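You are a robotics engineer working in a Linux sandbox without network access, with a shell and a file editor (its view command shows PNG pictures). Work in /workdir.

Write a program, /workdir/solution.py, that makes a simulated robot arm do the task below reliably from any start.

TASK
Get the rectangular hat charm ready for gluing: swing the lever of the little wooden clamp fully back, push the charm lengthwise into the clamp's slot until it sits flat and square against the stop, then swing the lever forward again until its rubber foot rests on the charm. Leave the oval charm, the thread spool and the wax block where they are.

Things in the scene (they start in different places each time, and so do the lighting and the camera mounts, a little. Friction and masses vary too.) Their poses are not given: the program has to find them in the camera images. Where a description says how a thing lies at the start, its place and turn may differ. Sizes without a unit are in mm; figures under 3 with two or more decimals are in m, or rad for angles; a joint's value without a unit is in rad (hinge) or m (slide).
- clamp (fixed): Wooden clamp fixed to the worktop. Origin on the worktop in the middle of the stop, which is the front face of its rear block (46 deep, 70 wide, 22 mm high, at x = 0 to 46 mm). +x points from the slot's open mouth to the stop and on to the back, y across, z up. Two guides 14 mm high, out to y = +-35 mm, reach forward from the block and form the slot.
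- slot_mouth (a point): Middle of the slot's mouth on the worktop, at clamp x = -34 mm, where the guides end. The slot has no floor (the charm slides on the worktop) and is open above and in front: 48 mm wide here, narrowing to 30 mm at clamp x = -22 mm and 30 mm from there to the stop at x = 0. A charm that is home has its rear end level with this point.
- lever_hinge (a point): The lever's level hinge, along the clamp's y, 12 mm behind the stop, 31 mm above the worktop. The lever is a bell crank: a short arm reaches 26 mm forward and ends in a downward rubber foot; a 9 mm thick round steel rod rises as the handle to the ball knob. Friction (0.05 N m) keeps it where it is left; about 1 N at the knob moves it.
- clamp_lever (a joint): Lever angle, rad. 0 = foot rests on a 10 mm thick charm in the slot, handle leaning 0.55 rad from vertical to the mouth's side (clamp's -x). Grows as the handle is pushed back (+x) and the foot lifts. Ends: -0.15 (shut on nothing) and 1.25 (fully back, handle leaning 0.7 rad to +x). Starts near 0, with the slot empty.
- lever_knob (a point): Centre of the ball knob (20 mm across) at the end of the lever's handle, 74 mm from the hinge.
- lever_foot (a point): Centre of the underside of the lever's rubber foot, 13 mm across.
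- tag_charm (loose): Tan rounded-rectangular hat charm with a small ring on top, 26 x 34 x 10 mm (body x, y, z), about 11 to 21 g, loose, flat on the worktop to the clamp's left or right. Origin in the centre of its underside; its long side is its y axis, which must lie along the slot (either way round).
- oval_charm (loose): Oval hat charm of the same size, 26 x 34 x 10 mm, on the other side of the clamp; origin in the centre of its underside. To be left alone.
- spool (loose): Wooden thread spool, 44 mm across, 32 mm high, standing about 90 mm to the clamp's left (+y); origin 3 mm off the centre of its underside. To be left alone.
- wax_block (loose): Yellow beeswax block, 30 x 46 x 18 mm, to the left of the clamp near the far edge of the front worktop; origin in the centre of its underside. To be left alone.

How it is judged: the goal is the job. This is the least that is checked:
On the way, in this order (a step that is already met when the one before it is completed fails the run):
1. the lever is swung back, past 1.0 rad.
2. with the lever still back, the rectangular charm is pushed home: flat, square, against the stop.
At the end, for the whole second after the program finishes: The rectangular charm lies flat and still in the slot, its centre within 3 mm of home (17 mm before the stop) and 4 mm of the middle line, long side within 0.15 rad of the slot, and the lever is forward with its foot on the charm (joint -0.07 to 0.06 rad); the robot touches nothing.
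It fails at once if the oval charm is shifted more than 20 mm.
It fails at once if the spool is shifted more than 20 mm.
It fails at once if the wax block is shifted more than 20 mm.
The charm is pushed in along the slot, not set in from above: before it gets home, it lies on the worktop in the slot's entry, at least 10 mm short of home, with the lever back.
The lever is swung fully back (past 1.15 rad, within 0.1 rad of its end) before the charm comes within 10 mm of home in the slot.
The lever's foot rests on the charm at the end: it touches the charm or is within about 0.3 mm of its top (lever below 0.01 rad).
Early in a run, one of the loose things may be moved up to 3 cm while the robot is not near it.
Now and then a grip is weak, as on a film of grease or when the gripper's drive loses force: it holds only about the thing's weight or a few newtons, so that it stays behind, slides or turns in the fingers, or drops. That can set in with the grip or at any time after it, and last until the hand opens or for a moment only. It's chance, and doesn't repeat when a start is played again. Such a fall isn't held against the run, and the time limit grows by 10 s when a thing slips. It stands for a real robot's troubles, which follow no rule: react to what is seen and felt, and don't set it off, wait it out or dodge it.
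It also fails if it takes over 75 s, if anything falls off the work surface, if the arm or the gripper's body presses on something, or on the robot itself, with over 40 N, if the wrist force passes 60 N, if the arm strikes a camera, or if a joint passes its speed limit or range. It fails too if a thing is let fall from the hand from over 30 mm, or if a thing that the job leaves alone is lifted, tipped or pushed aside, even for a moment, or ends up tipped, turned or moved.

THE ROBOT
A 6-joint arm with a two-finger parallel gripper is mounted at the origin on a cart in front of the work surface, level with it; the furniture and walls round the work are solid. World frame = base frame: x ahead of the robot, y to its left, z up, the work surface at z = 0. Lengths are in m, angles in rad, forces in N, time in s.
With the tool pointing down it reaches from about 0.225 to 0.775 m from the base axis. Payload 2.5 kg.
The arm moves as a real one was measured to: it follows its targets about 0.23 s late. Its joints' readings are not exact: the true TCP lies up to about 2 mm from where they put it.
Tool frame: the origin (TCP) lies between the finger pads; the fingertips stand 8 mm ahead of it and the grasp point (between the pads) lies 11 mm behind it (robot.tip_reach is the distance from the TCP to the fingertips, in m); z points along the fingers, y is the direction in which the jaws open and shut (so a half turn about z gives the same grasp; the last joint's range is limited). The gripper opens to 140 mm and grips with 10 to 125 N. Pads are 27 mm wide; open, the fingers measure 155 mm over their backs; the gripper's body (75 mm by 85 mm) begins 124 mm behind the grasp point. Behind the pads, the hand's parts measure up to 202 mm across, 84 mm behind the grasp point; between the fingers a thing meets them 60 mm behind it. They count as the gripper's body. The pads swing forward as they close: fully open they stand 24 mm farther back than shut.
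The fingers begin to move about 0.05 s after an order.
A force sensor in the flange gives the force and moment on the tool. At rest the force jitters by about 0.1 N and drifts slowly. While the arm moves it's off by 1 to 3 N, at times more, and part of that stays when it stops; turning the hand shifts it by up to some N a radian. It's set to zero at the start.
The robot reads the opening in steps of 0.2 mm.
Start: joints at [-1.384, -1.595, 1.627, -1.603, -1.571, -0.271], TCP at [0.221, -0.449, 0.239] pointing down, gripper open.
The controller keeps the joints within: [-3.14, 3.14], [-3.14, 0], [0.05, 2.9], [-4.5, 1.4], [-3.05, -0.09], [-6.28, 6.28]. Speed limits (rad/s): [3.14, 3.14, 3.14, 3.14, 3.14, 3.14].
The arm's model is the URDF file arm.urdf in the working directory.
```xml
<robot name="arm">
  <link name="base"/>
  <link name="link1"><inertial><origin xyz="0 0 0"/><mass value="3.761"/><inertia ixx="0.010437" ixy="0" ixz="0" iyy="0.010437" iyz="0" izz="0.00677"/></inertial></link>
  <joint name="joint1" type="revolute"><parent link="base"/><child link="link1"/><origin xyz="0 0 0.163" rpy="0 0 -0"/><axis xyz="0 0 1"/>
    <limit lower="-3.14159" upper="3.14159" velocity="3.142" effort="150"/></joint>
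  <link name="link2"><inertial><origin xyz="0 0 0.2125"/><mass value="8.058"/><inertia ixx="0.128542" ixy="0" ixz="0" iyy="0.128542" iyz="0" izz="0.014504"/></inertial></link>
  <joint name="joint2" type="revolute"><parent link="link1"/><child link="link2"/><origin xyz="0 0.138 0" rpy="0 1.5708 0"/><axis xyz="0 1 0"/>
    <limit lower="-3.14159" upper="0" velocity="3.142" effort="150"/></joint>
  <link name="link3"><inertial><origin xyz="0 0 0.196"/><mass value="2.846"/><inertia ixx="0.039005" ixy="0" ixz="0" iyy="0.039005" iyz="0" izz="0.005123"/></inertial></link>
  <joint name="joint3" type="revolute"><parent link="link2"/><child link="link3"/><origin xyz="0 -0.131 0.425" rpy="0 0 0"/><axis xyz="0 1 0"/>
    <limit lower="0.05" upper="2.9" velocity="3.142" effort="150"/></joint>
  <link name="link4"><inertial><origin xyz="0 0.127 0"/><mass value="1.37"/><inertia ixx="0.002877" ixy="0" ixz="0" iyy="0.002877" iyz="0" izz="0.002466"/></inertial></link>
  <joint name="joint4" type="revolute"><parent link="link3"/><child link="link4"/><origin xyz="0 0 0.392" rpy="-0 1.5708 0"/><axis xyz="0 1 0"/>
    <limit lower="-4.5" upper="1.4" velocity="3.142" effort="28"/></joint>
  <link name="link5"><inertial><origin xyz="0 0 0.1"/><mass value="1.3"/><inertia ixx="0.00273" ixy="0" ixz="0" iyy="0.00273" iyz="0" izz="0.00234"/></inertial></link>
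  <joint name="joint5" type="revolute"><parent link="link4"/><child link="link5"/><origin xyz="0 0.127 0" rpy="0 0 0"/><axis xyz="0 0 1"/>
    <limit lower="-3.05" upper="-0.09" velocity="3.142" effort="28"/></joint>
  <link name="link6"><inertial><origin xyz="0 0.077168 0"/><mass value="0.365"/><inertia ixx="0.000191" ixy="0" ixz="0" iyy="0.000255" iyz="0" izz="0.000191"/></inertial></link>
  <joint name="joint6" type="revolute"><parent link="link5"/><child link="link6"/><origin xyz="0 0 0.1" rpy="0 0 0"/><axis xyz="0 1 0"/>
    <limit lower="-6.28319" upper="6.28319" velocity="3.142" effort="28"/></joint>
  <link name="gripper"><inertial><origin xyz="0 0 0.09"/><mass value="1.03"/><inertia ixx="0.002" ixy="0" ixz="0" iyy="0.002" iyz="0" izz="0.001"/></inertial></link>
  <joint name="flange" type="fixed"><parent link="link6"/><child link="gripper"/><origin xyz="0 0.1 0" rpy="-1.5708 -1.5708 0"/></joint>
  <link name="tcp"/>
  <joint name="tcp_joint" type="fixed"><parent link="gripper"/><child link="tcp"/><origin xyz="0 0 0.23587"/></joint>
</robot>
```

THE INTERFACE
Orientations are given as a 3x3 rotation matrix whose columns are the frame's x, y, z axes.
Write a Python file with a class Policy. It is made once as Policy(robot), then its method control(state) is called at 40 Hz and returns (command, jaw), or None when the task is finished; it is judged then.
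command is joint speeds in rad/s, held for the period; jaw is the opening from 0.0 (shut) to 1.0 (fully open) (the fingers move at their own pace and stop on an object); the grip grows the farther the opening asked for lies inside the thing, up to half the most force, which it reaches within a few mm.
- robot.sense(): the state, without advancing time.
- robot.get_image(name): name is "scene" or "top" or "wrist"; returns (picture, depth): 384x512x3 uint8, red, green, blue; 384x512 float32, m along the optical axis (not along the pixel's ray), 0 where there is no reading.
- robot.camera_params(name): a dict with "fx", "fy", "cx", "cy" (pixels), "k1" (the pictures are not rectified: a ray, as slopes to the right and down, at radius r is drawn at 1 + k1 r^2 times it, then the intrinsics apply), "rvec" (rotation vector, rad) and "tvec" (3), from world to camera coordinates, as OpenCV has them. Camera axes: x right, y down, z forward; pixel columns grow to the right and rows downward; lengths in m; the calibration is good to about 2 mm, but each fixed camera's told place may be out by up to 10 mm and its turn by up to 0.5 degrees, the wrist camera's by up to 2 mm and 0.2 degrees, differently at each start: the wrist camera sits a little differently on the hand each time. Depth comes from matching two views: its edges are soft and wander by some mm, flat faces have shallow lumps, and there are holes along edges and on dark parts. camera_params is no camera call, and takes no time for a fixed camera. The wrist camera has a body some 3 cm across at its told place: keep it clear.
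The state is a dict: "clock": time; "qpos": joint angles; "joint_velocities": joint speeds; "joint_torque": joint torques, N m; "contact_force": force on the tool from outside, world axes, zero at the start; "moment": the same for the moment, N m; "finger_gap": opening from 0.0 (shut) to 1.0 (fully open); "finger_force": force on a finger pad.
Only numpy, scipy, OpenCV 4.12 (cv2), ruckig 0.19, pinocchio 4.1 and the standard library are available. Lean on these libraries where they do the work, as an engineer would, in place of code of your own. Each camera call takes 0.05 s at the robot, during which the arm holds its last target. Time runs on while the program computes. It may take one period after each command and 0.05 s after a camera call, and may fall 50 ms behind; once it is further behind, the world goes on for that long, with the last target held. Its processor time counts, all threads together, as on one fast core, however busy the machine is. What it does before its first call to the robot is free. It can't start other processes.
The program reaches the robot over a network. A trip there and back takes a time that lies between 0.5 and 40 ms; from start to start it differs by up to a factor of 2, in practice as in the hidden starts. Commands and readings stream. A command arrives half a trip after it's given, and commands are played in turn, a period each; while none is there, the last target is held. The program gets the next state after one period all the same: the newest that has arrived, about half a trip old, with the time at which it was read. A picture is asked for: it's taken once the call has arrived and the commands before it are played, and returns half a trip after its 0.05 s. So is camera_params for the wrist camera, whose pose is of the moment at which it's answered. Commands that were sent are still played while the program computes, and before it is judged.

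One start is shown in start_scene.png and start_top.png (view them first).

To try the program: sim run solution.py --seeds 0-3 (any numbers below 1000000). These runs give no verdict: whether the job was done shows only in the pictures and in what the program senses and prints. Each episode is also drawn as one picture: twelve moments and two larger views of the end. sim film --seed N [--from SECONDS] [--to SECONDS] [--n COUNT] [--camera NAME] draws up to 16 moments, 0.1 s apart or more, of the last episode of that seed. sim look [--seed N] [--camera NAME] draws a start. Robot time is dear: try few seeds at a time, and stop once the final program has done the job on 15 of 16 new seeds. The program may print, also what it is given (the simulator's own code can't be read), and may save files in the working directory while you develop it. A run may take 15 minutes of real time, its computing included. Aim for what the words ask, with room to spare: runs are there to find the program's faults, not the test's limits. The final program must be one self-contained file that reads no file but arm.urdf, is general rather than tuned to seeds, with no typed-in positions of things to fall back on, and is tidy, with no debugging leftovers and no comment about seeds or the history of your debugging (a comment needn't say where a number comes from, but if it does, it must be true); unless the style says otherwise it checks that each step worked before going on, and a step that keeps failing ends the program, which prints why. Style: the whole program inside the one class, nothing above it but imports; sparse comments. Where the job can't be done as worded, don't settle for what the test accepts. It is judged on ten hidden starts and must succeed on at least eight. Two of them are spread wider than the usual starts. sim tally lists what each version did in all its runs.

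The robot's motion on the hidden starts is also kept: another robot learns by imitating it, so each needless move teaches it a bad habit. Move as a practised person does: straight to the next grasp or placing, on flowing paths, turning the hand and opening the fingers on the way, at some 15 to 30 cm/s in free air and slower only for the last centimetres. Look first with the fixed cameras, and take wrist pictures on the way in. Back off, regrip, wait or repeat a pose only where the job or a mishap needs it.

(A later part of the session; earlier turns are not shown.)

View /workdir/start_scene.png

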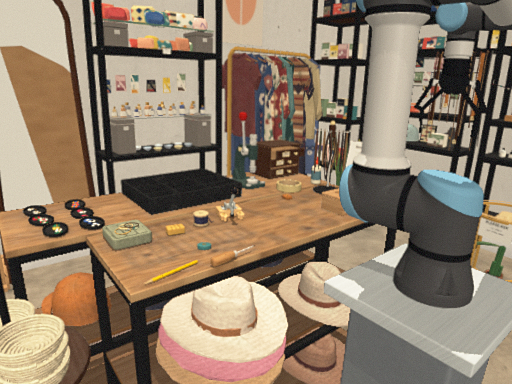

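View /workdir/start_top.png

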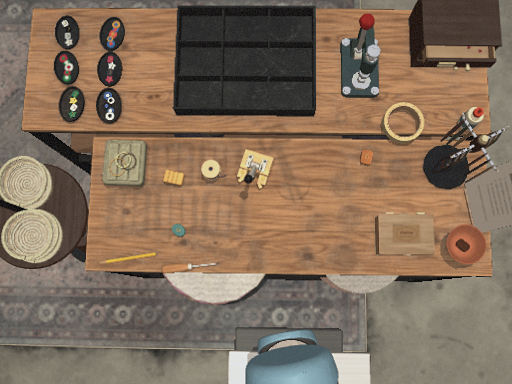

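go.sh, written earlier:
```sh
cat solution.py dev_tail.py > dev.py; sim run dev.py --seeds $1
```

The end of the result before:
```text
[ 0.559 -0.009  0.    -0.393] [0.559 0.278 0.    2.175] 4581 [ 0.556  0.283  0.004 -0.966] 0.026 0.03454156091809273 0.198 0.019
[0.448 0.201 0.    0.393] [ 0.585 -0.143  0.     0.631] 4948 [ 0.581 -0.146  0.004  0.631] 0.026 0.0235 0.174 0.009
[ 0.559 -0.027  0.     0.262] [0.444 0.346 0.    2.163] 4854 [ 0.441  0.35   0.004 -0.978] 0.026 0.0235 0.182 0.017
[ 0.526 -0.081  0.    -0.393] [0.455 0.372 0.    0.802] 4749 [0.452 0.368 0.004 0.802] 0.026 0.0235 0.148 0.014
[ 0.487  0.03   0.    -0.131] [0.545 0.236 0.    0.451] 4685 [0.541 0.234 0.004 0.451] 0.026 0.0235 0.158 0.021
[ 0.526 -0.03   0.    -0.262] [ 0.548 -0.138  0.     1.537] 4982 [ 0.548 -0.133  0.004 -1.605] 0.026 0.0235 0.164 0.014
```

```bash
cd /workdir; sh go.sh 0-1
```

```text
seed 0: ran (19.05 s)
  peaks (forces smoothed over 0.04 s; joint_speed as a share of its limit): {'wrist_N': 8.54, 'joint_speed': 0.26}
  printed:
    0.00 top clamp [ 0.523  -0.081   0.     -0.3927]
    0.00 charm True [0.4548 0.3716 0.     0.8019] x -0.2510 y 0.3745 0.4095 fl 0.0000
    1.96 fit [ 0.5169 -0.078   0.     -0.3945] floor 0.0003 cpu 0.0609
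    4.33 press the lever past mm 0.4722
    6.78 charm True [0.4464 0.3546 0.     0.7868] x -0.2484 y 0.3526 0.3914 fl -0.0006
    7.27 charm True [0.4464 0.3532 0.     0.7897] x -0.2477 y 0.3518 0.3904 fl 0.0003
    8.17 carry z 0.0238 room 0.0359
    11.62 fit [ 0.5161 -0.0786  0.     -0.3963] floor 0.0004 cpu 0.0599
    11.62 charm True [ 0.4719 -0.059   0.      2.7557] x -0.0656 y -0.0120 0.0142 fl 0.0004
    13.55 press the charm past mm 0.493
    13.93 charm True [ 0.5001 -0.0709  0.      2.753 ] x -0.0338 y -0.0118 0.0138 fl 0.0004
    17.10 press the lever past mm 0.3312
    The charm is home and clamped.
    data/r_1799217584.931.pkl
seed 1: ran (18.99 s)
  peaks (forces smoothed over 0.04 s; joint_speed as a share of its limit): {'wrist_N': 8.85, 'joint_speed': 0.27}
  printed:
    0.00 top clamp [0.448  0.201  0.     0.3927]
    0.00 charm True [ 0.5854 -0.1434  0.      0.6309] x -0.0217 y -0.3860 -0.3564 fl 0.0000
    2.66 fit [0.4534 0.1981 0.     0.3464] floor -0.0 cpu 0.0491
    4.91 press the lever past mm 0.1109
    6.93 charm True [ 0.6119 -0.1573  0.      0.591 ] x 0.0098 y -0.4035 -0.3724 fl -0.0001
    7.36 charm True [ 0.6125 -0.1571  0.      0.5976] x 0.0104 y -0.4032 -0.3728 fl 0.0003
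    8.26 carry z 0.0238 room 0.0339
    11.57 fit [0.4528 0.1977 0.     0.3493] floor 0.0002 cpu 0.0475
    11.57 charm True [0.4064 0.1833 0.     0.353 ] x -0.0659 y -0.0107 0.0155 fl 0.0002
    13.47 press the charm past mm 0.2728
    13.84 charm True [0.4351 0.194  0.     0.3558] x -0.0340 y -0.0099 0.0150 fl 0.0002
    17.04 press the lever past mm 0.5408
    The charm is home and clamped.
    data/r_1799217584.838.pkl
seed 0 drawn, picture: /workdir/pics/film_9_0.png
seed 1 drawn, picture: /workdir/pics/film_9_1.png
2 run
```

View /workdir/pics/film_9_0.png

```bash
cd /workdir; cat > pl.py <<'E'
import pickle,sys,numpy as np,cv2
log,pics,cl,ev=pickle.load(open(sys.argv[1],'rb'))
t=np.array([l[0]['clock'] for l in log]);H=np.array([l[2] for l in log]);F=np.array([l[0]['contact_force'] for l in log])
c,s=np.cos(cl[3]),np.sin(cl[3]);R=np.array([[c,-s,0],[s,c,0],[0,0,1]]);L=(H[:,:3]-cl[:3])@R;F=F@R
v=np.r_[0,np.linalg.norm(np.diff(H[:,:3],axis=0),axis=1)/np.maximum(np.diff(t),1e-3)]
im=np.full((900,1600,3),255,'u1')
def pl(row,y,lo,hi,col,name):
    cv2.polylines(im,[np.c_[t/t[-1]*1590,row*180+175-(np.clip(y,lo,hi)-lo)/(hi-lo)*170].astype('i4')],0,col);cv2.putText(im,f'{name} {lo}..{hi}',(5+col[1]+2*col[2],row*180+15),0,.5,col)
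for k in range(int(t[-1])+1):x=int(k/t[-1]*1590);cv2.line(im,(x,0),(x,900),(225,)*3);cv2.putText(im,str(k),(x,895),0,.4,(0,0,0))
B,G,Rd=(255,0,0),(0,150,0),(0,0,255)
pl(0,v,0,.35,B,'speed');pl(1,L[:,0],-.12,.12,B,'x');pl(1,L[:,1],-.12,.12,G,'y');pl(1,L[:,2],0,.15,Rd,'z')
for i,col in enumerate((B,G,Rd)):pl(2,F[:,i],-12,12,col,'F')
pl(3,np.array([l[0]['finger_force'] for l in log]),0,40,B,'ff');pl(3,np.array([l[0]['finger_gap']*140 for l in log]),0,60,Rd,'gap');pl(4,H[:,3],-2,2,B,'yaw')
cv2.imwrite('a.png',im)
w=[p[2][0] for p in pics];w+=[w[0]*0]*(-len(w)%4)
cv2.imwrite('b.png',np.vstack([np.hstack(w[i:i+4]) for i in range(0,len(w),4)])[...,::-1])
if len(sys.argv)>2:
  for i in np.where((t>float(sys.argv[2]))&(t<float(sys.argv[3])))[0]:print(round(t[i],3),(L[i]*1000).round(1),F[i].round(1),round(log[i][0]['finger_force'],2),round(log[i][0]['finger_gap']*140,1),round(log[i][3]*1000,1))
E
python3 pl.py data/r_1799217584.931.pkl 7.9 8.7
```

View /workdir/a.png

View /workdir/b.png

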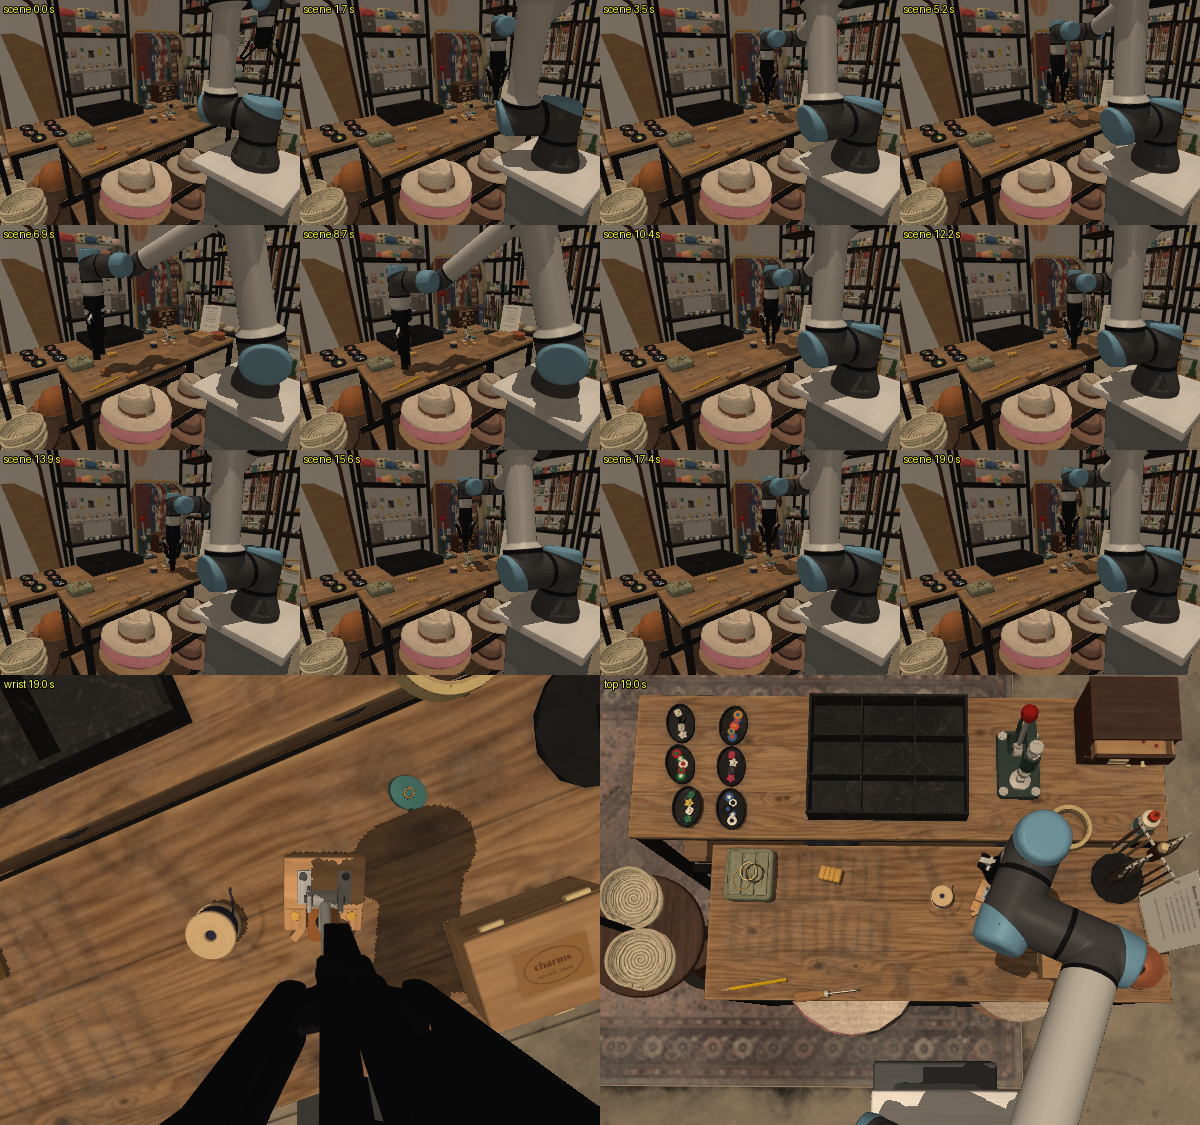

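```text
7.917 [-232.9  366.7   20.6] [-3.9 -6.4 -0.3] 0.0 42.0 42.0
7.942 [-232.9  366.7   18.3] [-3.6 -7.3 -0. ] 0.0 42.0 42.0
7.967 [-232.9  366.8   16.2] [-3.5 -7.6 -0.1] 0.0 42.0 42.0
7.992 [-232.8  366.8   14.2] [-3.6 -8.  -0.1] 0.0 42.0 42.0
8.017 [-232.8  366.8   12.3] [-3.3 -7.7  0.2] 0.0 42.0 42.0
8.042 [-232.8  366.8   10.5] [-3.6 -7.1 -0.3] 0.0 42.0 42.0
8.067 [-232.8  366.8    8.9] [-3.6 -7.2 -0.2] 0.0 42.0 42.0
8.092 [-232.9  366.8    7.4] [-3.5 -7.  -0.3] 0.0 42.0 42.0
8.117 [-232.9  366.8    6.3] [-3.6 -7.3 -0.4] 0.0 42.0 42.0
8.142 [-232.9  366.7    5.5] [-3.5 -7.5 -0.2] 0.0 42.0 23.5
8.167 [-232.9  366.7    4.9] [-3.6 -7.5 -0.3] 0.0 42.0 23.5
8.242 [-232.9  366.7    4.2] [-3.5 -7.5  0.3] 0.0 32.1 23.5
8.267 [-232.9  366.7    4.1] [-2.7 -7.7  0.6] 0.64 26.0 23.5
8.292 [-232.9  366.8    4.1] [ -6.2 -11.    7.5] 21.5 24.5 23.5
8.317 [-232.9  366.8    4.2] [ -5.5 -10.    6.7] 23.49 24.3 23.5
8.342 [-232.9  366.8    4.2] [ -5.7 -10.2   7.4] 23.71 24.3 23.5
8.367 [-232.9  366.8    4.2] [ -5.4 -10.5   7. ] 23.73 24.3 23.5
8.392 [-232.9  366.8    4.2] [ -5.6 -10.7   7.3] 23.73 24.3 23.5
8.417 [-232.9  366.8    4.2] [-4.9 -9.6  5.2] 23.6 24.3 23.5
8.442 [-232.9  366.7    4.3] [-3.7 -7.3 -0.1] 23.33 24.3 23.5
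8.467 [-232.9  366.7    4.5] [-3.5 -7.6 -0.4] 23.39 24.3 23.5
8.492 [-233.   366.7    5. ] [-3.1 -7.4 -0.9] 23.39 24.3 23.5
8.517 [-233.   366.6    5.9] [-3.6 -7.5 -1.2] 23.39 24.3 23.5
8.542 [-233.   366.6    7.1] [-3.2 -7.2 -1.2] 23.39 24.3 23.5
8.567 [-233.   366.6    8.8] [-3.1 -7.3 -1.4] 23.39 24.3 23.5
8.592 [-233.   366.6   10.8] [-3.4 -7.3 -1.2] 21.3 24.5 23.5
8.617 [-232.8  366.5   13. ] [-3.3 -8.  -0.5] 15.04 25.0 23.5
8.642 [-232.6  366.4   15.1] [-3.6 -7.6 -0.1] 13.05 25.0 23.5
8.667 [-232.4  366.    17. ] [-3.5 -7.4 -0.3] 12.43 25.0 23.5
8.692 [-232.   365.3   18.7] [-3.8 -6.9  0.2] 12.36 25.0 23.5
```

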